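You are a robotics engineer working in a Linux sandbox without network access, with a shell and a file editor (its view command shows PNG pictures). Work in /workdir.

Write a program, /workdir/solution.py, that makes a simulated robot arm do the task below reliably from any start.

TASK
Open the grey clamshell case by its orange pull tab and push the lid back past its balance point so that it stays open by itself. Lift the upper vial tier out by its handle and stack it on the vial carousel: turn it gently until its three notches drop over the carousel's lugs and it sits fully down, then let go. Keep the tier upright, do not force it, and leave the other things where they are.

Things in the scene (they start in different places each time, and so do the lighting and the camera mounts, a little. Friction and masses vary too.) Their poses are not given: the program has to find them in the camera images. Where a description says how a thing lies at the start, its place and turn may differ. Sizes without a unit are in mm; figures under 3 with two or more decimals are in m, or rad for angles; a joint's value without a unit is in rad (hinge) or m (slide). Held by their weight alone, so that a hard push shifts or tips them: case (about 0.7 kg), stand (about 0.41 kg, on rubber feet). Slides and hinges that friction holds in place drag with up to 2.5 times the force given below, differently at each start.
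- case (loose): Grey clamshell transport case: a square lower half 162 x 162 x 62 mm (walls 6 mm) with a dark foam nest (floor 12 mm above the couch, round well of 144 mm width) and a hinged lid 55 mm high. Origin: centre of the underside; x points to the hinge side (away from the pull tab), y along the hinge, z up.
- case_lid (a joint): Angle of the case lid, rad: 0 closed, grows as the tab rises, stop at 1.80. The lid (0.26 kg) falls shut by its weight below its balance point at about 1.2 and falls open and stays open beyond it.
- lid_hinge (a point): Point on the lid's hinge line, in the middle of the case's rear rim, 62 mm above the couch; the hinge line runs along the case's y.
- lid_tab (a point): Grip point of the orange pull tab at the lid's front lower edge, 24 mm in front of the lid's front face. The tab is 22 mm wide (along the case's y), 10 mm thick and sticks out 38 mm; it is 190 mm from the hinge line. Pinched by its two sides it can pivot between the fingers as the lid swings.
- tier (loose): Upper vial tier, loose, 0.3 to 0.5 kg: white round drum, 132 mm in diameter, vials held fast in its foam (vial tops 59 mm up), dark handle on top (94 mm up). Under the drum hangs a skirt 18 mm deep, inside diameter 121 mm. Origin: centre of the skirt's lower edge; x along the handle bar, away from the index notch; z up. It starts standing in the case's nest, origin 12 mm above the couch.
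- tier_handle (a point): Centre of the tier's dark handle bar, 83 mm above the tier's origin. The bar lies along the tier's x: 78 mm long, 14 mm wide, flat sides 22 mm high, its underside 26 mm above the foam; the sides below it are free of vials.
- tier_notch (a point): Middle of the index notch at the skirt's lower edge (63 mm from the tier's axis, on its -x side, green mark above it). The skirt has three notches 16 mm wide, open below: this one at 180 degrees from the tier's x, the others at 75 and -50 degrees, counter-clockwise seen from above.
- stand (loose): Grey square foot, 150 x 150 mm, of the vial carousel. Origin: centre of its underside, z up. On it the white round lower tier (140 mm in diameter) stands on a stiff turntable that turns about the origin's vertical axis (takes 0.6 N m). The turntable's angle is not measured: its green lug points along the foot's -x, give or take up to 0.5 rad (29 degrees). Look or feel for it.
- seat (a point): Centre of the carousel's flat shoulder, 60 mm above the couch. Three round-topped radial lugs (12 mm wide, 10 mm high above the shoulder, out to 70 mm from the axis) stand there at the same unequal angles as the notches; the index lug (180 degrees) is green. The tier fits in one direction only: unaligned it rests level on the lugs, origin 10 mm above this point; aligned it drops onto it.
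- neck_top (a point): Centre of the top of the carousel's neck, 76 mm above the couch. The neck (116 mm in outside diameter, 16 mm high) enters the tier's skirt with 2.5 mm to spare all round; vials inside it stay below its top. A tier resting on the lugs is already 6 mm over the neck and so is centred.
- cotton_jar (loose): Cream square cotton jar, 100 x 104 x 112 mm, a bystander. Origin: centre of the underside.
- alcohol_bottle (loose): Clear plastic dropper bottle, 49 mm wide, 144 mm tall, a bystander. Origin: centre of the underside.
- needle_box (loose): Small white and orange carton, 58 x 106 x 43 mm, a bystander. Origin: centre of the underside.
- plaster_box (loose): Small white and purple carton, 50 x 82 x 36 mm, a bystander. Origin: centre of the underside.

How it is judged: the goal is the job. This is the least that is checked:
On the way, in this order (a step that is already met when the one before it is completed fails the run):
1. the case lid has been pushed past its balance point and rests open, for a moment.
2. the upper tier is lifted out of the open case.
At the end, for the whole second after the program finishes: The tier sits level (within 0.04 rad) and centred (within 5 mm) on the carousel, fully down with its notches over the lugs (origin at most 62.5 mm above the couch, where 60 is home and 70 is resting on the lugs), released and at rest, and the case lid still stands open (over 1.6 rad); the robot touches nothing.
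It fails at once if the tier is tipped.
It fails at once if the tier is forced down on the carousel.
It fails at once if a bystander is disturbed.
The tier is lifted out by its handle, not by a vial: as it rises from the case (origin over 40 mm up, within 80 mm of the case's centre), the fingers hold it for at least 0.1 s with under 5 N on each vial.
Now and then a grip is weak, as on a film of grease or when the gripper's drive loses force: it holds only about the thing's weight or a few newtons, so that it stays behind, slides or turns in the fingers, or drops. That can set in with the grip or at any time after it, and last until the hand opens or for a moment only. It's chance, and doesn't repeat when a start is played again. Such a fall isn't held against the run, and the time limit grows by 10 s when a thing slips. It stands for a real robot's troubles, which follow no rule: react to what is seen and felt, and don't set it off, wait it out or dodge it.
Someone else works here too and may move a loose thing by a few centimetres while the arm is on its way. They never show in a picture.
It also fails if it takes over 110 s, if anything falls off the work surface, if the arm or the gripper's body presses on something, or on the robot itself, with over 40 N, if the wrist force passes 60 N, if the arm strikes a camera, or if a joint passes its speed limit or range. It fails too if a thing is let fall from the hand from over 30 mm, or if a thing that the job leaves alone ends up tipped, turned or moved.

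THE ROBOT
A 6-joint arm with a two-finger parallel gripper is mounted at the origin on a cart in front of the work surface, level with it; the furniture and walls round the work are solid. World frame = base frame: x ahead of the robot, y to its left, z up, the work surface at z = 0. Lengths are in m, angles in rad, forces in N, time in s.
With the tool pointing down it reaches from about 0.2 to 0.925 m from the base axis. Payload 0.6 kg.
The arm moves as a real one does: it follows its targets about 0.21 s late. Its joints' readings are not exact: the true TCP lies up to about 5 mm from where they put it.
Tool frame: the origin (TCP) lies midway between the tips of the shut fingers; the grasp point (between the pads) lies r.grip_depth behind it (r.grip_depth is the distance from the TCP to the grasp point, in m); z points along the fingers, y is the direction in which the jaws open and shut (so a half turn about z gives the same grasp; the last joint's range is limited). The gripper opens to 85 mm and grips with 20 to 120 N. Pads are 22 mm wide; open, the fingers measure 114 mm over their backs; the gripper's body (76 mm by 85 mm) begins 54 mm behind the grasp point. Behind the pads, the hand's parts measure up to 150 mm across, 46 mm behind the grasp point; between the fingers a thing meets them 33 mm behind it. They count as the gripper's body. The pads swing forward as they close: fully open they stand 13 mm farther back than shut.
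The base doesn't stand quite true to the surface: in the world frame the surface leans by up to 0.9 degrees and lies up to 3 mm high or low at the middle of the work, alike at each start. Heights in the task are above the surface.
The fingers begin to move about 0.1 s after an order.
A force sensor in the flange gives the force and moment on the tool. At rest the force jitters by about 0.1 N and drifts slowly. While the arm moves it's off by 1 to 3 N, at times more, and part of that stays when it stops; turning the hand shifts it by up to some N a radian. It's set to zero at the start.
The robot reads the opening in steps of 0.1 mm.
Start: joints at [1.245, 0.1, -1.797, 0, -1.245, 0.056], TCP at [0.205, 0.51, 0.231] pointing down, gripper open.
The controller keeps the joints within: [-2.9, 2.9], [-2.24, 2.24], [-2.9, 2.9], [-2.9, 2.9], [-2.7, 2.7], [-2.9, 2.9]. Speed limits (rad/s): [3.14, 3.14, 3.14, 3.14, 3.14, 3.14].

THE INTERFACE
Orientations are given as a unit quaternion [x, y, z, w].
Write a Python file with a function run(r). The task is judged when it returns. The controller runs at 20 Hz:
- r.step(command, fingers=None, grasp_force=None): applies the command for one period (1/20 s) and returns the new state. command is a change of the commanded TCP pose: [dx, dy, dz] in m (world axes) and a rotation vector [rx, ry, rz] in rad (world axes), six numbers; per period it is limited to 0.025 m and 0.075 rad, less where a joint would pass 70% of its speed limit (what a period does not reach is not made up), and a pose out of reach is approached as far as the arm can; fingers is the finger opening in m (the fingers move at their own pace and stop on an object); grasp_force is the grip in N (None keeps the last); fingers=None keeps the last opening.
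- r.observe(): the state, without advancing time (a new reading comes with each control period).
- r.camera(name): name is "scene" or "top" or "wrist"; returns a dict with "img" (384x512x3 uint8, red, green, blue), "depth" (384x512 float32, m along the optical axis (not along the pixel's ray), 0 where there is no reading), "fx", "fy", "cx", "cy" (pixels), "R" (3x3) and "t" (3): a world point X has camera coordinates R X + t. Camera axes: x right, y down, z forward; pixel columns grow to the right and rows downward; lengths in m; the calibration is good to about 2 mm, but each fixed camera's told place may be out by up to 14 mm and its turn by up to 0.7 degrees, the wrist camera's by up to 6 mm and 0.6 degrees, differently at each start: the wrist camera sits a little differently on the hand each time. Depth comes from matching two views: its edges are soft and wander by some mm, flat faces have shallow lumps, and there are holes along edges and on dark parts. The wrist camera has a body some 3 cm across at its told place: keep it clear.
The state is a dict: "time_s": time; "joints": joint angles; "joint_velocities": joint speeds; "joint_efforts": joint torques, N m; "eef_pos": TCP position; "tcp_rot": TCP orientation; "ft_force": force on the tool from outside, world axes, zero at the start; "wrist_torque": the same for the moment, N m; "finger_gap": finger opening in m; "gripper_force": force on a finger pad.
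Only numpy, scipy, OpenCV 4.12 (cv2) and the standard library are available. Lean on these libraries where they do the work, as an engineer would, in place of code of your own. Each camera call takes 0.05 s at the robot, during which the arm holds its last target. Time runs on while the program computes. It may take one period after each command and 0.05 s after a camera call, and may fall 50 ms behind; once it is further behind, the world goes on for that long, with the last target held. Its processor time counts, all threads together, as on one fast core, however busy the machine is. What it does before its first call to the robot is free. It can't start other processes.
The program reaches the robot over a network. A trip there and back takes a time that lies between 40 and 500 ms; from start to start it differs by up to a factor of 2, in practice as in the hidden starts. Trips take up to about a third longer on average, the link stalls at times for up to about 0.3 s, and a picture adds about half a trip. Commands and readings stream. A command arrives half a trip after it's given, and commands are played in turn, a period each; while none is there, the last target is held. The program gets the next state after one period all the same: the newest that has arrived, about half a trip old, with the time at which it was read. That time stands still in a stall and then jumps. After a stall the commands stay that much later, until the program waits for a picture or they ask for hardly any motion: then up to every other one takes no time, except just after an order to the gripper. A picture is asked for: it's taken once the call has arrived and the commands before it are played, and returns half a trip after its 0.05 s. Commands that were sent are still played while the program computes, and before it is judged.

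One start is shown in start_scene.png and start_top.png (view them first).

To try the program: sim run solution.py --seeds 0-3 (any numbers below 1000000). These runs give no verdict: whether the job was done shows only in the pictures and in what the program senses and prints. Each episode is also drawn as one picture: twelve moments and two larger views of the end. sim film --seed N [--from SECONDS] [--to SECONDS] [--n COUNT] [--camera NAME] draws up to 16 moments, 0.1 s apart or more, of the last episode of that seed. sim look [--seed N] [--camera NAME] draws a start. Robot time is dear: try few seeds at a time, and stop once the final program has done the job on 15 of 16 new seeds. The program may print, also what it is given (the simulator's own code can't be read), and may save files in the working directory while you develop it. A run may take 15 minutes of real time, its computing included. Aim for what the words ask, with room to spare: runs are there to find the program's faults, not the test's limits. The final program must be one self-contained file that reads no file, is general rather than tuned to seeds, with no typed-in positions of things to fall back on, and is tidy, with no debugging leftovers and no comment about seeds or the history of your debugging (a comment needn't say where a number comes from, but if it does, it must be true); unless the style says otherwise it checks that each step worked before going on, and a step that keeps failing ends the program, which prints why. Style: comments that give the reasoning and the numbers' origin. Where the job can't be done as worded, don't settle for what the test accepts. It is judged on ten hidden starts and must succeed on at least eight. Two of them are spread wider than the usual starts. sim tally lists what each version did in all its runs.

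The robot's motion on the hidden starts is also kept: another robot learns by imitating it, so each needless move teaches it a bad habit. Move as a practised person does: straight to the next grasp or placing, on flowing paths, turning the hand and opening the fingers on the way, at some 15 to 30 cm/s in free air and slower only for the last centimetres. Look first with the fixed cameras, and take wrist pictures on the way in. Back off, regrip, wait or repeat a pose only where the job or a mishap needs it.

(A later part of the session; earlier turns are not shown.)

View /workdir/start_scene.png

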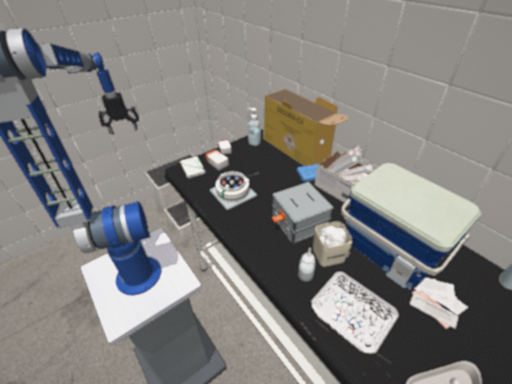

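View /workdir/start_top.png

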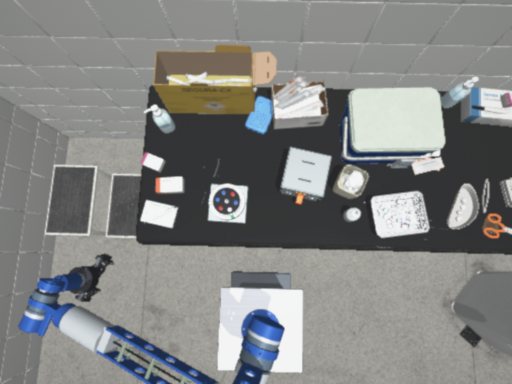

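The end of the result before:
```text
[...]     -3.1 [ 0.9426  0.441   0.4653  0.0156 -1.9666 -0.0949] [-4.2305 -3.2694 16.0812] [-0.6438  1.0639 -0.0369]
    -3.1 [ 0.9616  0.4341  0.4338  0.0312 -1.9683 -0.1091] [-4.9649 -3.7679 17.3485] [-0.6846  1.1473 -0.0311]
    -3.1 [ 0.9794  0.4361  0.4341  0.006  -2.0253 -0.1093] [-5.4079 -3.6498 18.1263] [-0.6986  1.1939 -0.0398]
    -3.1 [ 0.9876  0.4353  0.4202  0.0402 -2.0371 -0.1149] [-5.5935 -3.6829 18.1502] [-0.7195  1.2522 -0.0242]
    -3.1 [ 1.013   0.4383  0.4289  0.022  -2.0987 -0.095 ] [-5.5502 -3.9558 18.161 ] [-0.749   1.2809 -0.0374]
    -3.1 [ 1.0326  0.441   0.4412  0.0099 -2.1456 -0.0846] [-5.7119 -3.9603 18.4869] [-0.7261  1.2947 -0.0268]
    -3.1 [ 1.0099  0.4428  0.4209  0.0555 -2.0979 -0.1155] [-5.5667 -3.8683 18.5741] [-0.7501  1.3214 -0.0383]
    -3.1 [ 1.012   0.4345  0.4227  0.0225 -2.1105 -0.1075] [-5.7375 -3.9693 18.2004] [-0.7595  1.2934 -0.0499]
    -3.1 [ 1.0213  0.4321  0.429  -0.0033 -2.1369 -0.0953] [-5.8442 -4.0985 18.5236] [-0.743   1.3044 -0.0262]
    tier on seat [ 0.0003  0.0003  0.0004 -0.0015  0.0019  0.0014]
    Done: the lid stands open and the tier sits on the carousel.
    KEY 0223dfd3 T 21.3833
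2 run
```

```bash
cd /workdir; cat > lg.py <<'E'
import pickle,sys,numpy as np
np.set_printoptions(precision=2,suppress=True,linewidth=170)
pics,log=pickle.load(open(f'data/s{sys.argv[1]}.pkl','rb')); a,b,st=float(sys.argv[2]),float(sys.argv[3]),int(sys.argv[4])
p0=pics[1]['s']['eef_pos']; I={p['i'] for p in pics}
for i,s in enumerate(log):
    if a<s['time_s']<b:
        if i in I: print('PIC')
        if i%st==0: print('%.2f'%s['time_s'],(s['eef_pos']*1000).round(1),((s['eef_pos']-p0-s['cum'])*1000).round(1),s['ft_force'].round(1),s['wrist_torque'].round(2),round(s['finger_gap']*1000,1),round(s['gripper_force'],1))
E
python3 lg.py 0 0 16 2;  python3 lg.py 1 4 14 3
```

```text
PIC
0.68 [204.7 509.8 230.6] [-0.6  1.1  0.1] [-0.   0.1  0.2] [ 0.    0.02 -0.01] 85.4 0.0
0.78 [204.7 509.8 230.6] [-3.2  5.4  0.6] [-0.1 -0.1 -0.1] [ 0.   -0.01  0.01] 85.4 0.0
0.89 [204.7 509.8 230.6] [-9.  15.   1.7] [ 0.2 -0.1  0.2] [-0.    0.01 -0.  ] 85.4 0.0
0.98 [204.7 509.8 230.9] [-17.5  29.5   3.6] [-0.   0.1 -0.1] [-0.01 -0.01  0.01] 78.8 0.0
1.09 [205.6 508.7 231. ] [-27.8  47.1   5.8] [-0.3  0.6  0.1] [0.02 0.02 0.01] 63.9 0.0
1.18 [207.8 505.1 230.5] [-37.2  63.1   7.6] [-0.2  0.3  0. ] [ 0.04  0.03 -0.  ] 60.0 0.0
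1.28 [213.4 495.8 229.4] [-43.3  73.3   8.7] [-0.9  0.9  0.4] [ 0.03  0.02 -0.01] 60.0 0.0
1.38 [221.7 482.2 228. ] [-46.6  79.3   9.5] [0.8 1.9 0.2] [ 0.03  0.01 -0.02] 60.0 0.0
1.47 [230.2 468.1 226.6] [-49.8  84.7  10.3] [0.8 0.4 0.1] [-0.   -0.    0.01] 60.0 0.0
1.57 [242.3 448.  224.4] [-49.4  84.1  10.4] [0.9 0.4 0.5] [-0.04 -0.03 -0.02] 60.0 0.0
1.68 [254.7 427.1 222.2] [-48.5  82.8  10.4] [ 1.4 -0.3  0.4] [-0.03 -0.02 -0.  ] 60.0 0.0
1.79 [267.3 406.  219.8] [-47.6  81.2  10.2] [ 1.4 -0.1  0.2] [-0.06 -0.03 -0.01] 60.0 0.0
1.88 [277.7 388.4 217.8] [-48.9  83.1  10.6] [ 3.2 -1.1  0.6] [-0.09 -0.03 -0.03] 60.0 0.0
1.98 [287.9 371.2 215.8] [-50.4  85.4  11.3] [ 3.1 -1.8  1.1] [-0.09 -0.03 -0.04] 60.0 0.0
2.08 [300.3 350.5 213.4] [-50.   84.1  11.9] [ 3.2 -1.6  1.3] [-0.09 -0.04 -0.04] 60.0 0.0
2.19 [312.8 329.5 211. ] [-49.5  82.4  12.9] [ 3.2 -1.8  1.3] [-0.13 -0.05 -0.06] 60.0 0.0
2.27 [322.5 313.3 209. ] [-51.9  85.3  15. ] [ 4.7 -1.5  2.1] [-0.12 -0.   -0.05] 60.0 0.0
2.39 [336.2 290.6 205.9] [-50.6  81.6  16.7] [ 4.1 -3.3  1.1] [-0.14 -0.02 -0.07] 60.0 0.0
2.49 [348.  271.2 202.9] [-51.5  80.9  19.7] [ 3.8 -3.2  1.2] [-0.16 -0.   -0.07] 60.0 0.0
2.59 [360.  252.  199.5] [-52.6  79.7  24. ] [ 4.1 -3.7  2.1] [-0.14  0.01 -0.08] 60.0 0.0
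2.69 [372.2 232.8 195.5] [-52.2  74.8  29.7] [ 4.6 -4.   2.1] [-0.16  0.   -0.09] 60.0 0.0
2.77 [382.5 217.  191.7] [-50.5  66.8  36.4] [ 6.  -3.8  1. ] [-0.15  0.02 -0.1 ] 60.0 0.0
2.89 [397.2 195.3 185.4] [-40.1  46.7  38.8] [ 5.4 -6.1  3.4] [-0.16  0.01 -0.14] 60.0 0.0
2.99 [410.  177.9 178.3] [-28.7  29.2  34.9] [ 5.4 -6.8  3. ] [-0.17  0.01 -0.16] 60.0 0.0
PIC
3.45 [437.9 149.4 145.6] [-0.8  0.9  5.2] [ 5.4 -6.3  3.1] [-0.18  0.03 -0.14] 60.0 0.0
3.55 [438.6 149.5 144.9] [-0.4  1.3 13.3] [ 5.4 -6.2  3.1] [-0.14  0.04 -0.13] 60.0 0.0
3.65 [438.8 149.6 144.7] [-1.1  1.8 27.9] [ 5.2 -6.1  3.1] [-0.16  0.07 -0.15] 60.0 0.0
3.75 [439.2 149.4 143.8] [-3.6  2.2 47.4] [ 5.6 -6.1  2.9] [-0.17  0.03 -0.14] 60.0 0.0
3.85 [439.8 149.  139.9] [-7.4  2.3 60.7] [ 6.  -6.6  4.1] [-0.16  0.04 -0.16] 60.0 0.0
3.95 [440.6 148.5 130.9] [-10.6   2.   62.7] [ 5.6 -6.   3.7] [-0.16  0.04 -0.16] 60.0 0.0
4.03 [442.1 147.7 119.4] [-11.5   1.3  56.5] [ 4.9 -6.1  4.6] [-0.16  0.02 -0.14] 60.0 0.0
4.14 [444.9 146.5 100.4] [-10.8   0.2  41.9] [ 5.5 -7.9  3.1] [-0.15  0.06 -0.16] 60.0 0.0
4.25 [447.7 146.2  83.1] [-10.1   0.1  28.5] [ 5.8 -7.1  3.9] [-0.14  0.08 -0.18] 60.0 0.0
4.34 [450.2 146.4  72.8] [-8.   0.2 18.9] [ 5.  -6.8  2.8] [-0.13  0.11 -0.15] 60.0 0.0
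4.45 [452.8 146.7  65. ] [-5.4  0.6 11.2] [ 5.8 -6.2  3.3] [-0.16  0.08 -0.17] 60.0 0.0
4.55 [455.2 146.9  60.1] [-3.   0.8  6.3] [ 5.9 -5.8  3.7] [-0.13  0.07 -0.15] 60.0 0.0
4.65 [456.7 146.7  56.5] [-1.5  0.5  2.7] [ 5.6 -6.4  3.5] [-0.13  0.1  -0.18] 60.0 0.0
4.74 [457.3 146.5  54.9] [-0.9  0.4  1.1] [ 5.4 -6.5  3.7] [-0.14  0.09 -0.16] 56.5 0.0
4.85 [457.8 146.6  54.6] [-0.4  0.4  0.7] [ 5.4 -6.7  3.6] [-0.15  0.09 -0.18] 40.6 0.0
4.95 [458.1 146.7  54.6] [-0.1  0.5  0.8] [ 5.4 -6.2  3.6] [-0.14  0.1  -0.16] 25.5 0.0
5.05 [458.3 146.7  54.7] [ 0.   0.6 -0.4] [ 2.7 -6.7  6.1] [-0.21  0.26 -0.25] 21.4 24.2
5.14 [458.3 146.7  54.7] [-0.4  0.6 -7. ] [ 1.9 -6.7  7.2] [-0.21  0.29 -0.25] 21.4 24.4
5.25 [458.4 146.7  54.7] [ -2.    0.8 -20.9] [ 2.2 -7.5  7.3] [-0.27  0.23 -0.3 ] 21.4 24.4
5.34 [458.4 146.7  54.7] [ -6.2   1.3 -40.9] [ 2.8 -7.4  6.5] [-0.28  0.26 -0.33] 21.4 24.3
5.45 [458.2 146.4  56. ] [-13.4   1.5 -60.5] [ 6.1 -5.8  1.3] [ 0.02  0.23 -0.1 ] 21.4 23.6
5.55 [458.4 145.5  62.2] [-22.5   1.3 -74.1] [ 5.8 -4.8  0.5] [0.14 0.61 0.07] 21.4 23.6
5.64 [460.  144.9  73.5] [-32.5   1.5 -81.5] [ 4.1 -5.  -0.4] [0.15 0.76 0.12] 21.4 23.7
5.75 [464.4 144.6  92.4] [-41.7   2.1 -79.8] [ 4.7 -6.5  0.5] [ 0.    0.78 -0.01] 21.4 23.8
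5.83 [469.8 144.4 108.8] [-51.7   2.9 -79. ] [ 5.3 -7.1 -0.2] [-0.09  0.77 -0.09] 21.4 23.8
5.94 [479.2 143.9 130.1] [-59.4   3.5 -71.2] [ 6.2 -7.1  0.3] [-0.2   0.71 -0.2 ] 21.4 23.8
6.04 [490.  143.2 148.7] [-66.4   3.9 -63.8] [ 5.6 -7.6  0.6] [-0.27  0.74 -0.24] 21.4 23.9
6.13 [501.8 142.5 165. ] [-72.1   4.2 -55.9] [ 4.9 -7.7 -0.4] [-0.28  0.66 -0.29] 21.4 23.9
6.24 [517.6 141.5 182.5] [-72.5   4.1 -44.4] [ 3.7 -7.7  0.3] [-0.31  0.75 -0.29] 21.4 24.1
6.35 [535.1 140.3 197.5] [-70.2   3.8 -33.4] [ 3.6 -7.9  1.5] [-0.29  0.78 -0.27] 21.4 24.4
6.45 [552.2 139.2 209.1] [-67.7   3.6 -24.3] [ 3.8 -7.1  0.3] [-0.26  0.73 -0.22] 21.4 24.6
6.55 [569.1 138.1 218. ] [-65.1   3.3 -16.7] [ 3.  -8.4  0. ] [-0.25  0.71 -0.19] 21.4 24.6
6.64 [583.6 137.2 223.9] [-64.7   3.2 -10.9] [ 4.5 -7.9 -0.1] [-0.23  0.65 -0.17] 21.4 24.7
6.75 [600.2 136.3 229. ] [-60.6   3.   -5.1] [ 4.6 -7.6 -0.4] [-0.18  0.61 -0.11] 21.4 24.6
6.83 [612.7 135.8 231.6] [-56.2   2.9  -1.5] [ 5.  -7.7 -1. ] [-0.18  0.51 -0.09] 21.4 24.6
6.95 [629.8 135.1 233.8] [-43.2   2.4   1.3] [ 4.  -7.1 -1.2] [-0.17  0.5  -0.06] 21.4 24.6
7.05 [643.9 134.6 234.4] [-32.2   2.1   2.4] [ 4.4 -7.5 -1. ] [-0.18  0.44 -0.04] 21.4 24.7
7.15 [656.7 134.  234. ] [-21.4   1.6   2.4] [ 5.2 -6.4  0.1] [-0.19  0.3  -0.03] 21.4 24.8
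7.23 [664.6 133.6 233.4] [-13.5   1.1   1.8] [ 5.1 -5.8 -0.4] [-0.18  0.29 -0.04] 21.4 24.9
7.35 [671.1 133.2 232.5] [-6.9  0.7  0.9] [ 5.2 -6.6 -0.3] [-0.22  0.28 -0.09] 21.4 24.9
7.44 [674.4 133.  232. ] [-3.6  0.5  0.4] [ 4.4 -6.5 -1.9] [-0.26  0.18 -0.09] 21.4 24.8
7.55 [676.7 132.9 231.7] [-1.3  0.5  0. ] [ 5.  -6.3 -2.3] [-0.26  0.16 -0.06] 21.4 24.7
7.65 [677.3 133.  231.6] [-0.7  0.6 -0.1] [ 4.7 -6.6 -3.9] [-0.27  0.08 -0.05] 21.4 24.6
7.74 [678.3 133.2 232.4] [1.1 0.7 0.8] [ 5.8 -5.9 -1.2] [-0.23 -0.29 -0.05] 31.1 0.0
7.85 [678.6 133.3 233.5] [8.  0.4 1.8] [ 5.9 -6.3 -1.1] [-0.23 -0.28 -0.06] 46.9 0.0
7.95 [678.5 133.3 233.3] [21.1 -0.3  2. ] [ 6.  -6.2 -1.2] [-0.24 -0.3  -0.04] 48.0 0.0
8.04 [678.5 133.2 233.1] [40.6 -1.5  4.8] [ 5.8 -6.1 -1.2] [-0.23 -0.29 -0.04] 48.0 0.0
8.13 [677.5 133.  232.3] [63.8 -3.1 13.5] [ 6.5 -6.5 -1.3] [-0.25 -0.32 -0.07] 48.0 0.0
8.24 [671.4 132.9 231.2] [79.2 -4.5 29.1] [ 6.8 -6.5 -0.6] [-0.25 -0.32 -0.05] 48.0 0.0
8.35 [658.8 133.5 230.5] [82.7 -5.  49.6] [ 6.3 -7.5 -0.1] [-0.24 -0.34 -0.07] 48.0 0.0
8.45 [641.3 134.7 227.6] [74.3 -4.5 65.2] [ 5.9 -6.5  0.4] [-0.22 -0.29 -0.06] 48.0 0.0
8.55 [620.  136.2 219.6] [57.9 -3.3 70.1] [ 6.4 -6.9 -0. ] [-0.21 -0.25 -0.07] 48.0 0.0
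8.65 [599.4 137.7 205.2] [39.5 -2.  62.2] [ 5.8 -8.4 -0.7] [-0.22 -0.2  -0.08] 48.0 0.0
PIC
9.12 [561.1 140.1 146.1] [1.4 0.2 4.4] [ 5.9 -6.8 -0.1] [-0.22 -0.21 -0.09] 48.0 0.0
9.22 [560.8 140.3 144.6] [ 0.5 -0.2  7. ] [ 6.  -6.7  0.1] [-0.21 -0.21 -0.08] 48.0 0.0
9.32 [560.6 140.3 143.9] [-0.8 -1.1 16.2] [ 6.3 -6.3  0.4] [-0.22 -0.21 -0.08] 48.0 0.0
9.40 [560.4 140.4 143.5] [-1.7 -2.  33.4] [ 6.3 -6.5  0.4] [-0.22 -0.22 -0.07] 48.0 0.0
9.53 [560.6 140.6 141.7] [-1.8 -2.2 49. ] [ 6.3 -6.5  0.2] [-0.23 -0.2  -0.08] 48.0 0.0
9.62 [561.3 141.1 137.4] [-1.1 -1.8 55.9] [ 7.  -6.8  0.9] [-0.24 -0.21 -0.07] 48.0 0.0
9.72 [561.9 141.8 128. ] [-0.4 -1.2 52.2] [ 6.  -7.  -0.1] [-0.25 -0.21 -0.1 ] 48.0 0.0
9.82 [562.5 142.4 117. ] [ 0.3 -0.7 46. ] [ 6.6 -6.8  0.2] [-0.23 -0.23 -0.09] 48.0 0.0
9.93 [562.5 143.  100.7] [ 0.3 -0.1 32.6] [ 6.2 -6.8 -0.5] [-0.25 -0.22 -0.08] 48.0 0.0
10.03 [561.9 143.2  87.8] [-0.3  0.  19.8] [ 5.9 -6.  -1.6] [-0.24 -0.2  -0.07] 48.0 0.0
10.12 [562.  143.3  80.3] [-0.2  0.2 12.2] [ 7.  -7.2 -0.5] [-0.25 -0.21 -0.08] 48.0 0.0
10.21 [562.4 143.5  75.3] [0.2 0.4 7.2] [ 5.7 -7.  -0.3] [-0.25 -0.22 -0.09] 48.0 0.0
10.32 [562.4 143.6  71.3] [0.2 0.5 3.2] [ 6.1 -7.7 -0.1] [-0.27 -0.22 -0.08] 42.1 0.0
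10.42 [562.5 143.7  69.8] [0.2 0.6 1.7] [ 6.  -7.2  0.4] [-0.24 -0.2  -0.1 ] 27.3 0.0
10.51 [562.6 143.7  69.5] [0.4 0.6 1.4] [ 4.7 -2.6 12.3] [ 0.81  0.   -0.02] 13.7 21.5
10.62 [562.7 143.9  69.5] [ 0.5  0.8 -2. ] [ 5.1 -7.4  4.3] [-0.32 -0.02 -0.08] 13.6 31.2
10.72 [562.7 143.9  69.5] [  0.4   0.9 -12.1] [ 5.3 -7.8  3.6] [-0.33 -0.09 -0.02] 13.6 31.2
10.82 [562.7 143.9  69.5] [  0.2   1.  -29. ] [ 5.  -7.6  4.6] [-0.35 -0.   -0.05] 13.6 31.2
10.92 [562.7 143.9  69.5] [ -0.    1.2 -52.1] [ 7.2 -7.2  2.4] [-0.26 -0.36 -0.06] 13.6 31.1
11.03 [560.5 143.3  71.1] [ -2.3   0.6 -50.5] [ 6.  -7.7 -4.9] [-0.27 -0.18 -0.08] 13.6 30.1
11.11 [559.6 143.1  78.1] [ -2.9   0.2 -20.4] [ 5.7 -8.  -6. ] [-0.27 -0.18 -0.07] 13.6 30.1
11.22 [561.  143.6  95.9] [-1.3  0.6 14.3] [ 5.2 -6.4 -6.3] [-0.24 -0.22 -0.09] 13.6 30.1
11.32 [562.6 144.  115.4] [ 0.4  0.9 43.9] [ 5.2 -8.  -1.5] [-0.28 -0.16 -0.08] 13.6 30.1
11.43 [565.2 144.6 116.8] [ 3.   1.5 47.6] [ 6.9 -7.8 -2.4] [-0.23 -0.29 -0.08] 13.6 30.2
11.51 [564.3 144.2 104.4] [ 2.1  1.1 35.2] [ 6.6 -7.2 -4.3] [-0.23 -0.23 -0.1 ] 13.6 30.2
11.62 [561.7 143.4  84.6] [-0.5  0.3 15.4] [ 5.5 -7.7 -3.9] [-0.25 -0.19 -0.09] 13.6 30.2
11.72 [561.1 143.2  74.3] [-1.1  0.1  5.1] [ 6.3 -7.6 -4. ] [-0.25 -0.23 -0.08] 13.6 30.1
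11.82 [561.7 143.5  71. ] [-0.5  0.4  0.6] [ 6.1 -7.3 -3.8] [-0.26 -0.21 -0.09] 13.6 30.1
11.93 [562.5 143.7  70.6] [ 0.2  0.7 -6.2] [ 6.3 -7.4 -3.6] [-0.24 -0.23 -0.07] 13.6 30.1
12.03 [562.7 143.8  70.5] [  0.3   0.9 -19.6] [ 6.2 -7.4 -4. ] [-0.26 -0.22 -0.09] 13.6 30.1
12.12 [562.7 143.8  70.4] [  0.    1.  -39.9] [ 6.4 -7.4 -3.7] [-0.26 -0.22 -0.08] 13.6 30.1
12.22 [562.  143.6  71.1] [ -0.4   1.8 -63.6] [ 6.2 -6.9 -4.2] [-0.24 -0.24 -0.09] 13.6 30.1
12.32 [561.  143.3  76.5] [  4.6  11.8 -78.7] [ 5.8 -6.6 -5.1] [-0.23 -0.19 -0.09] 13.6 30.1
12.43 [561.6 143.4  89.3] [ 17.1  31.5 -72.2] [ 5.9 -6.5 -5.4] [-0.27 -0.22 -0.09] 13.6 30.1
12.52 [562.3 143.5 106.6] [ 30.5  52.3 -53.9] [ 6.  -5.9 -5.2] [-0.25 -0.24 -0.08] 13.6 30.1
12.62 [561.9 141.3 130.3] [ 42.6  70.7 -29.1] [ 6.4 -5.9 -3.9] [-0.15 -0.27 -0.08] 13.6 30.1
12.72 [558.1 133.3 148.2] [ 48.9  84.5 -10.1] [ 6.3 -6.4 -3.2] [-0.12 -0.28 -0.08] 13.6 30.2
12.82 [548.6 116.2 159.4] [45.6 90.6  2.4] [ 6.6 -6.4 -3. ] [-0.2  -0.27 -0.09] 13.6 30.2
12.92 [537.4  98.4 161.7] [36.7 96.7  6. ] [ 6.5 -7.  -4.1] [-0.22 -0.24 -0.07] 13.6 30.2
13.03 [524.   76.1 161.5] [23.7 98.3  7.3] [ 6.2 -7.5 -3.8] [-0.21 -0.17 -0.08] 13.6 30.1
13.11 [515.4  58.1 160.9] [ 15.5 100.    7.7] [ 5.9 -5.4 -4. ] [-0.21 -0.17 -0.08] 13.6 30.1
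13.22 [507.2  31.7 159.6] [ 7.5 86.8  7.2] [ 5.3 -6.4 -3.8] [-0.21 -0.17 -0.08] 13.6 30.1
13.32 [503.8   8.3 158.3] [ 4.3 69.7  6.3] [ 6.4 -6.7 -3.9] [-0.21 -0.17 -0.08] 13.6 30.1
PIC
13.78 [499.9 -59.1 153.9] [-0.2  4.1  2. ] [ 6.1 -5.8 -3.5] [-0.25 -0.21 -0.06] 13.6 30.1
13.89 [499.8 -60.7 153.3] [-4.7  7.7  1.9] [ 5.9 -5.2 -3.8] [-0.18 -0.19 -0.07] 13.6 30.1
13.98 [499.8 -61.1 153. ] [-13.6  17.8   2.5] [ 5.6 -5.3 -3.3] [-0.18 -0.18 -0.07] 13.6 30.1
14.07 [499.9 -61.4 152.9] [-26.8  33.2   3.9] [ 5.7 -5.  -3.5] [-0.17 -0.18 -0.08] 13.6 30.1
14.18 [501.5 -63.3 152.6] [-41.9  50.8   6.1] [ 5.2 -4.8 -3.4] [-0.14 -0.15 -0.06] 13.6 30.1
14.28 [505.8 -68.4 152.3] [-50.8  61.4   8.4] [ 5.3 -5.5 -3.9] [-0.14 -0.14 -0.07] 13.6 30.1
14.38 [514.9 -78.9 151.4] [-50.4  61.1  10.3] [ 5.3 -5.9 -3.6] [-0.13 -0.11 -0.06] 13.6 30.1
14.49 [528.9 -95.1 149.8] [-40.1  49.3  12.1] [ 5.6 -4.8 -3.4] [-0.18 -0.17 -0.07] 13.6 30.1
14.59 [ 543.4 -112.1  147.5] [-25.6  32.3  10.7] [ 6.4 -5.7 -4.1] [-0.23 -0.23 -0.08] 13.6 30.1
14.68 [ 553.8 -124.9  145.1] [-15.2  19.5   8.3] [ 6.3 -6.2 -4. ] [-0.25 -0.25 -0.08] 13.6 30.1
14.79 [ 563.4 -137.4  141.4] [-5.6  7.   4.6] [ 6.4 -6.9 -3.5] [-0.31 -0.29 -0.07] 13.6 30.1
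14.87 [ 566.3 -141.2  139.1] [-2.8  3.2  2.3] [ 5.9 -6.6 -4.5] [-0.26 -0.26 -0.08] 13.6 30.1
14.99 [ 567.9 -143.   137.6] [-1.1  1.4  0.8] [ 5.9 -5.9 -3.9] [-0.23 -0.21 -0.06] 13.6 30.1
15.08 [ 568.6 -143.2  137.7] [-0.4  1.2  1.2] [ 5.5 -5.6 -3.6] [-0.23 -0.2  -0.06] 13.6 30.1
15.18 [ 569.  -143.3  137.9] [0.  1.1 2. ] [ 5.5 -5.8 -3.6] [-0.22 -0.2  -0.07] 13.6 30.1
15.29 [ 569.2 -143.3  137.8] [0.2 1.1 2.5] [ 5.5 -5.7 -3.7] [-0.2  -0.2  -0.07] 13.6 30.1
15.39 [ 569.2 -143.4  137.7] [0.3 0.9 3. ] [ 5.6 -6.2 -3.7] [-0.22 -0.2  -0.06] 13.6 30.1
15.49 [ 569.3 -143.6  137.3] [0.3 0.8 3.2] [ 5.5 -6.1 -3.7] [-0.22 -0.17 -0.08] 13.6 30.1
15.59 [ 569.5 -143.7  136.9] [0.5 0.6 3.4] [ 5.6 -6.3 -3.5] [-0.22 -0.2  -0.06] 13.6 30.1
15.69 [ 569.7 -143.9  136.5] [0.7 0.5 3.6] [ 5.9 -6.1 -3.9] [-0.21 -0.2  -0.08] 13.6 30.1
15.78 [ 569.8 -143.9  136.1] [0.8 0.5 3.8] [ 6.  -5.8 -3.9] [-0.22 -0.2  -0.07] 13.6 30.1
15.89 [ 569.5 -143.9  135.2] [0.5 0.5 3.5] [ 6.  -5.9 -3.7] [-0.19 -0.2  -0.08] 13.6 30.1
15.99 [ 569.3 -143.8  134.4] [0.4 0.5 3.3] [ 5.7 -5.8 -3.5] [-0.2  -0.21 -0.08] 13.6 30.1
PIC
4.33 [ 401.5 -183.4  127. ] [-3.3  2.8  7.6] [-6.4 -0.7 -1.1] [-0.06  0.25  0.  ] 60.0 0.0
4.47 [ 402.3 -183.8  126.7] [-10.7   7.1  25.6] [-6.5 -0.6 -1.5] [-0.06  0.26 -0.02] 60.0 0.0
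4.62 [ 404.1 -184.2  125.5] [-20.9   9.9  50.1] [-6.3 -0.8 -0.6] [-0.05  0.25 -0.02] 60.0 0.0
4.78 [ 409.3 -187.   115.3] [-22.9   7.2  54.2] [-6.3 -1.  -1. ] [-0.07  0.28 -0.02] 60.0 0.0
4.92 [ 418.1 -190.4   96.4] [-17.4   3.3  41.8] [-6.7 -0.8 -2. ] [-0.07  0.3  -0.  ] 60.0 0.0
5.08 [ 426.9 -192.4   74.8] [-11.1   0.7  25.1] [-6.7 -0.8 -1.9] [-0.08  0.3  -0.04] 60.0 0.0
5.23 [ 431.8 -192.9   60.9] [-6.2  0.3 11.2] [-6.3  0.2 -1.8] [-0.07  0.32 -0.02] 60.0 0.0
5.38 [ 436.  -193.    54.4] [-2.   0.2  4.6] [-6.6 -1.1 -1.8] [-0.07  0.29 -0.02] 60.0 0.0
5.51 [ 437.5 -192.7   51.6] [-0.5  0.4  1.9] [-6.3 -1.  -1.6] [-0.06  0.3  -0.01] 58.5 0.0
5.68 [ 438.2 -192.7   50.9] [0.2 0.5 1.2] [-6.7 -0.9 -1.6] [-0.07  0.32 -0.03] 33.1 0.0
5.82 [ 438.3 -192.7   50.9] [ 0.2  0.5 -0.2] [-10.2  -0.6   2.8] [0.08 0.51 0.1 ] 21.4 24.3
5.98 [ 438.3 -192.7   50.8] [ -0.8   0.4 -12.8] [-11.2  -0.6   4.6] [0.13 0.49 0.1 ] 21.4 24.5
6.13 [ 438.3 -192.7   50.8] [ -6.2  -0.3 -40.7] [-10.5  -0.8   3.5] [0.04 0.52 0.09] 21.4 24.4
6.27 [ 438.1 -192.4   53.3] [-17.6  -1.8 -69.1] [-4.9 -1.1 -4.9] [-0.3  0.5 -0.1] 21.4 23.3
6.43 [ 439.8 -191.8   70. ] [-32.3  -4.1 -80.9] [-6.  -1.6 -5.5] [-0.46  0.97 -0.24] 21.4 23.5
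6.58 [ 446.  -191.    95.3] [-47.   -6.9 -80.8] [-9.1 -1.9 -4.5] [-0.43  1.15 -0.23] 21.4 23.7
6.72 [ 458.  -189.3  124.9] [-59.7  -9.6 -72.2] [-8.6 -3.3 -3.9] [-0.4   1.11 -0.22] 21.4 23.9
6.87 [ 473.7 -186.9  151.3] [-70.2 -12.  -61.5] [-7.6 -1.6 -4.4] [-0.43  1.08 -0.19] 21.4 24.0
7.03 [ 497.3 -183.   179.2] [-71.1 -12.6 -43.3] [-6.2 -2.5 -5.8] [-0.48  0.91 -0.2 ] 21.4 24.0
7.18 [ 521.6 -178.7  199.5] [-69.1 -12.4 -28.5] [-8.4 -2.4 -5.2] [-0.52  0.95 -0.18] 21.4 24.4
7.33 [ 546.7 -173.9  214.2] [-65.2 -11.6 -16.2] [-8.1 -2.9 -3.2] [-0.5   0.92 -0.17] 21.4 24.7
7.48 [ 570.7 -169.3  223.6] [-61.8 -10.8  -6.7] [-7.7 -2.4 -1.9] [-0.47  0.88 -0.12] 21.4 24.8
7.63 [ 593.1 -165.2  228.9] [-53.   -9.3   0.1] [-7.9 -2.3 -1.9] [-0.37  0.81 -0.04] 21.4 24.8
7.78 [ 614.5 -161.2  231.2] [-37.1  -6.4   3.3] [-7.5 -2.8 -0.4] [-0.23  0.74 -0.03] 21.4 24.9
7.93 [ 633.8 -157.7  230.9] [-21.2  -3.5   3.6] [-6.  -1.6  1. ] [-0.05  0.57  0.01] 21.4 25.0
8.08 [ 645.7 -155.5  229.6] [-9.4 -1.2  2.3] [-6.1 -1.4  1.6] [-0.08  0.63  0.03] 21.4 25.1
8.23 [ 651.6 -154.4  228.6] [-3.5 -0.2  1.4] [-5.8 -1.1  0.1] [-0.05  0.54  0.09] 21.4 25.0
8.38 [ 654.1 -153.9  228.2] [-0.9  0.3  0.9] [-5.9 -1.9  1.1] [-0.02  0.56  0.1 ] 21.4 25.0
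8.53 [ 655.2 -153.6  228.2] [1.  0.8 0.9] [-4.9 -0.4  0.1] [ 0.01 -0.06 -0.02] 31.1 0.0
8.68 [ 655.5 -153.4  228.6] [13.5  3.3  1.3] [-4.8 -0.5  0.3] [ 0.   -0.06 -0.01] 48.0 0.0
8.83 [ 655.4 -153.4  228.3] [40.   8.2  4.4] [-4.8 -0.4  0.7] [-0.01 -0.05 -0.01] 48.0 0.0
8.98 [ 651.7 -154.   227.3] [71.3 14.  20.3] [-3.6 -0.3  0.1] [ 0.02 -0.1  -0.01] 48.0 0.0
9.12 [ 637.3 -156.6  226.5] [82.7 15.9 49.8] [-3.9 -0.   0.9] [ 0.01 -0.09 -0.02] 48.0 0.0
9.28 [ 608.6 -162.4  220.2] [65.8 12.2 69.3] [-3.5 -0.1  1.4] [ 0.01 -0.03 -0.01] 48.0 0.0
9.41 [ 582.4 -167.3  205.2] [43.9  7.9 66.4] [-5.   0.1 -0.1] [-0.02  0.03 -0.01] 48.0 0.0
PIC
9.97 [ 539.4 -174.5  140.7] [1.1 0.6 4.7] [-5.  -0.7 -0.3] [-0.01  0.02 -0.03] 48.0 0.0
10.10 [ 539.1 -174.6  139.6] [ 0.2  0.  16.2] [-4.6 -0.6  0.1] [ 0.01  0.02 -0.02] 48.0 0.0
10.26 [ 538.9 -174.6  138.8] [-0.4 -0.5 42. ] [-4.4 -0.6  0.7] [-0.    0.02 -0.01] 48.0 0.0
10.42 [ 539.3 -174.7  133.2] [ 0.2 -0.8 55.2] [-4.8 -0.5  0.7] [-0.    0.02 -0.03] 48.0 0.0
10.57 [ 539.7 -174.6  115.8] [ 0.7 -0.8 45.7] [-4.4 -0.6 -0.2] [-0.01  0.01 -0.02] 48.0 0.0
10.72 [ 538.8 -173.9   92.1] [-0.1 -0.1 27.4] [-4.7 -1.2  0.3] [-0.01  0.   -0.03] 48.0 0.0
10.85 [ 538.6 -173.5   78.5] [-0.4  0.4 13.8] [-4.8  0.1  0.4] [-0.01  0.01 -0.  ] 48.0 0.0
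11.00 [ 539.2 -173.4   70.5] [0.2 0.4 5.7] [-4.2 -1.2  0.2] [-0.01  0.02 -0.02] 48.0 0.0
11.17 [ 539.2 -173.2   66.5] [0.3 0.6 1.8] [-4.  -1.   0.1] [ 0.   -0.01 -0.03] 35.9 0.0
11.32 [ 539.5 -173.3   66.1] [0.5 0.5 1.3] [-2.5 -4.2  5.5] [ 0.15  0.1  -0.05] 13.6 20.8
11.46 [ 539.5 -173.3   66.1] [ 0.4  0.6 -6.2] [-4.5 -1.1  3.5] [ 0.04  0.1  -0.  ] 13.6 32.4
11.61 [ 539.5 -173.3   66.1] [  0.1   0.7 -28.7] [-4.9 -1.1  3.6] [ 0.06  0.14 -0.01] 13.6 32.4
11.77 [ 538.5 -172.9   66.3] [ -0.9   0.6 -63.6] [-4.  -0.9 -5.3] [-0.04  0.03 -0.02] 13.6 31.1
11.92 [ 536.5 -172.3   76.6] [  7.9 -18.  -79.6] [-4.6 -0.2 -6. ] [-0.    0.04 -0.02] 13.6 31.1
12.05 [ 538.6 -172.8  100.7] [ 28.1 -50.  -57.1] [-3.3 -1.1 -5.6] [-0.04 -0.02 -0.01] 13.6 31.1
12.22 [ 536.6 -166.9  136.7] [ 44.4 -75.7 -20.5] [-3.4 -1.6 -3.5] [-0.14  0.01 -0.01] 13.6 31.2
12.37 [ 525.2 -144.6  155.2] [ 50.7 -85.4  -1.3] [-4.  -1.8 -4.3] [-0.06 -0.03 -0.01] 13.6 31.2
12.52 [ 507.1 -114.4  158.2] [ 45.5 -89.3   2.6] [-4.9 -0.8 -2.8] [-0.01  0.01 -0.03] 13.6 31.2
12.66 [489.9 -84.6 158.2] [ 35.1 -95.2   3.5] [-4.1 -1.4 -3.7] [-0.03  0.01 -0.01] 13.6 31.2
12.81 [473.5 -52.  157.7] [ 23.6 -98.9   3.8] [-4.2 -0.9 -4.8] [-0.03  0.06 -0.01] 13.6 31.2
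12.95 [462.5 -19.7 157. ] [  17.3 -101.3    3.9] [-3.8 -0.9 -3.6] [-0.02  0.06 -0.02] 13.6 31.2
13.11 [455.3  17.8 156. ] [ 13.2 -86.    3.6] [-4.   0.  -4.1] [-0.02  0.02 -0.03] 13.6 31.2
13.27 [449.8  55.5 155.1] [  8.7 -55.7   2.8] [-2.9  0.2 -4.7] [ 0.03  0.01 -0.02] 13.6 31.2
PIC
13.78 [441.3 110.7 153.1] [-1.8 -7.5  1.1] [-3.6 -0.7 -5.1] [ 0.01  0.   -0.02] 13.6 31.2
13.91 [441.4 111.1 153. ] [ -8.  -28.    1.8] [-3.6 -1.1 -5. ] [-0.01  0.02 -0.01] 13.6 31.2
```

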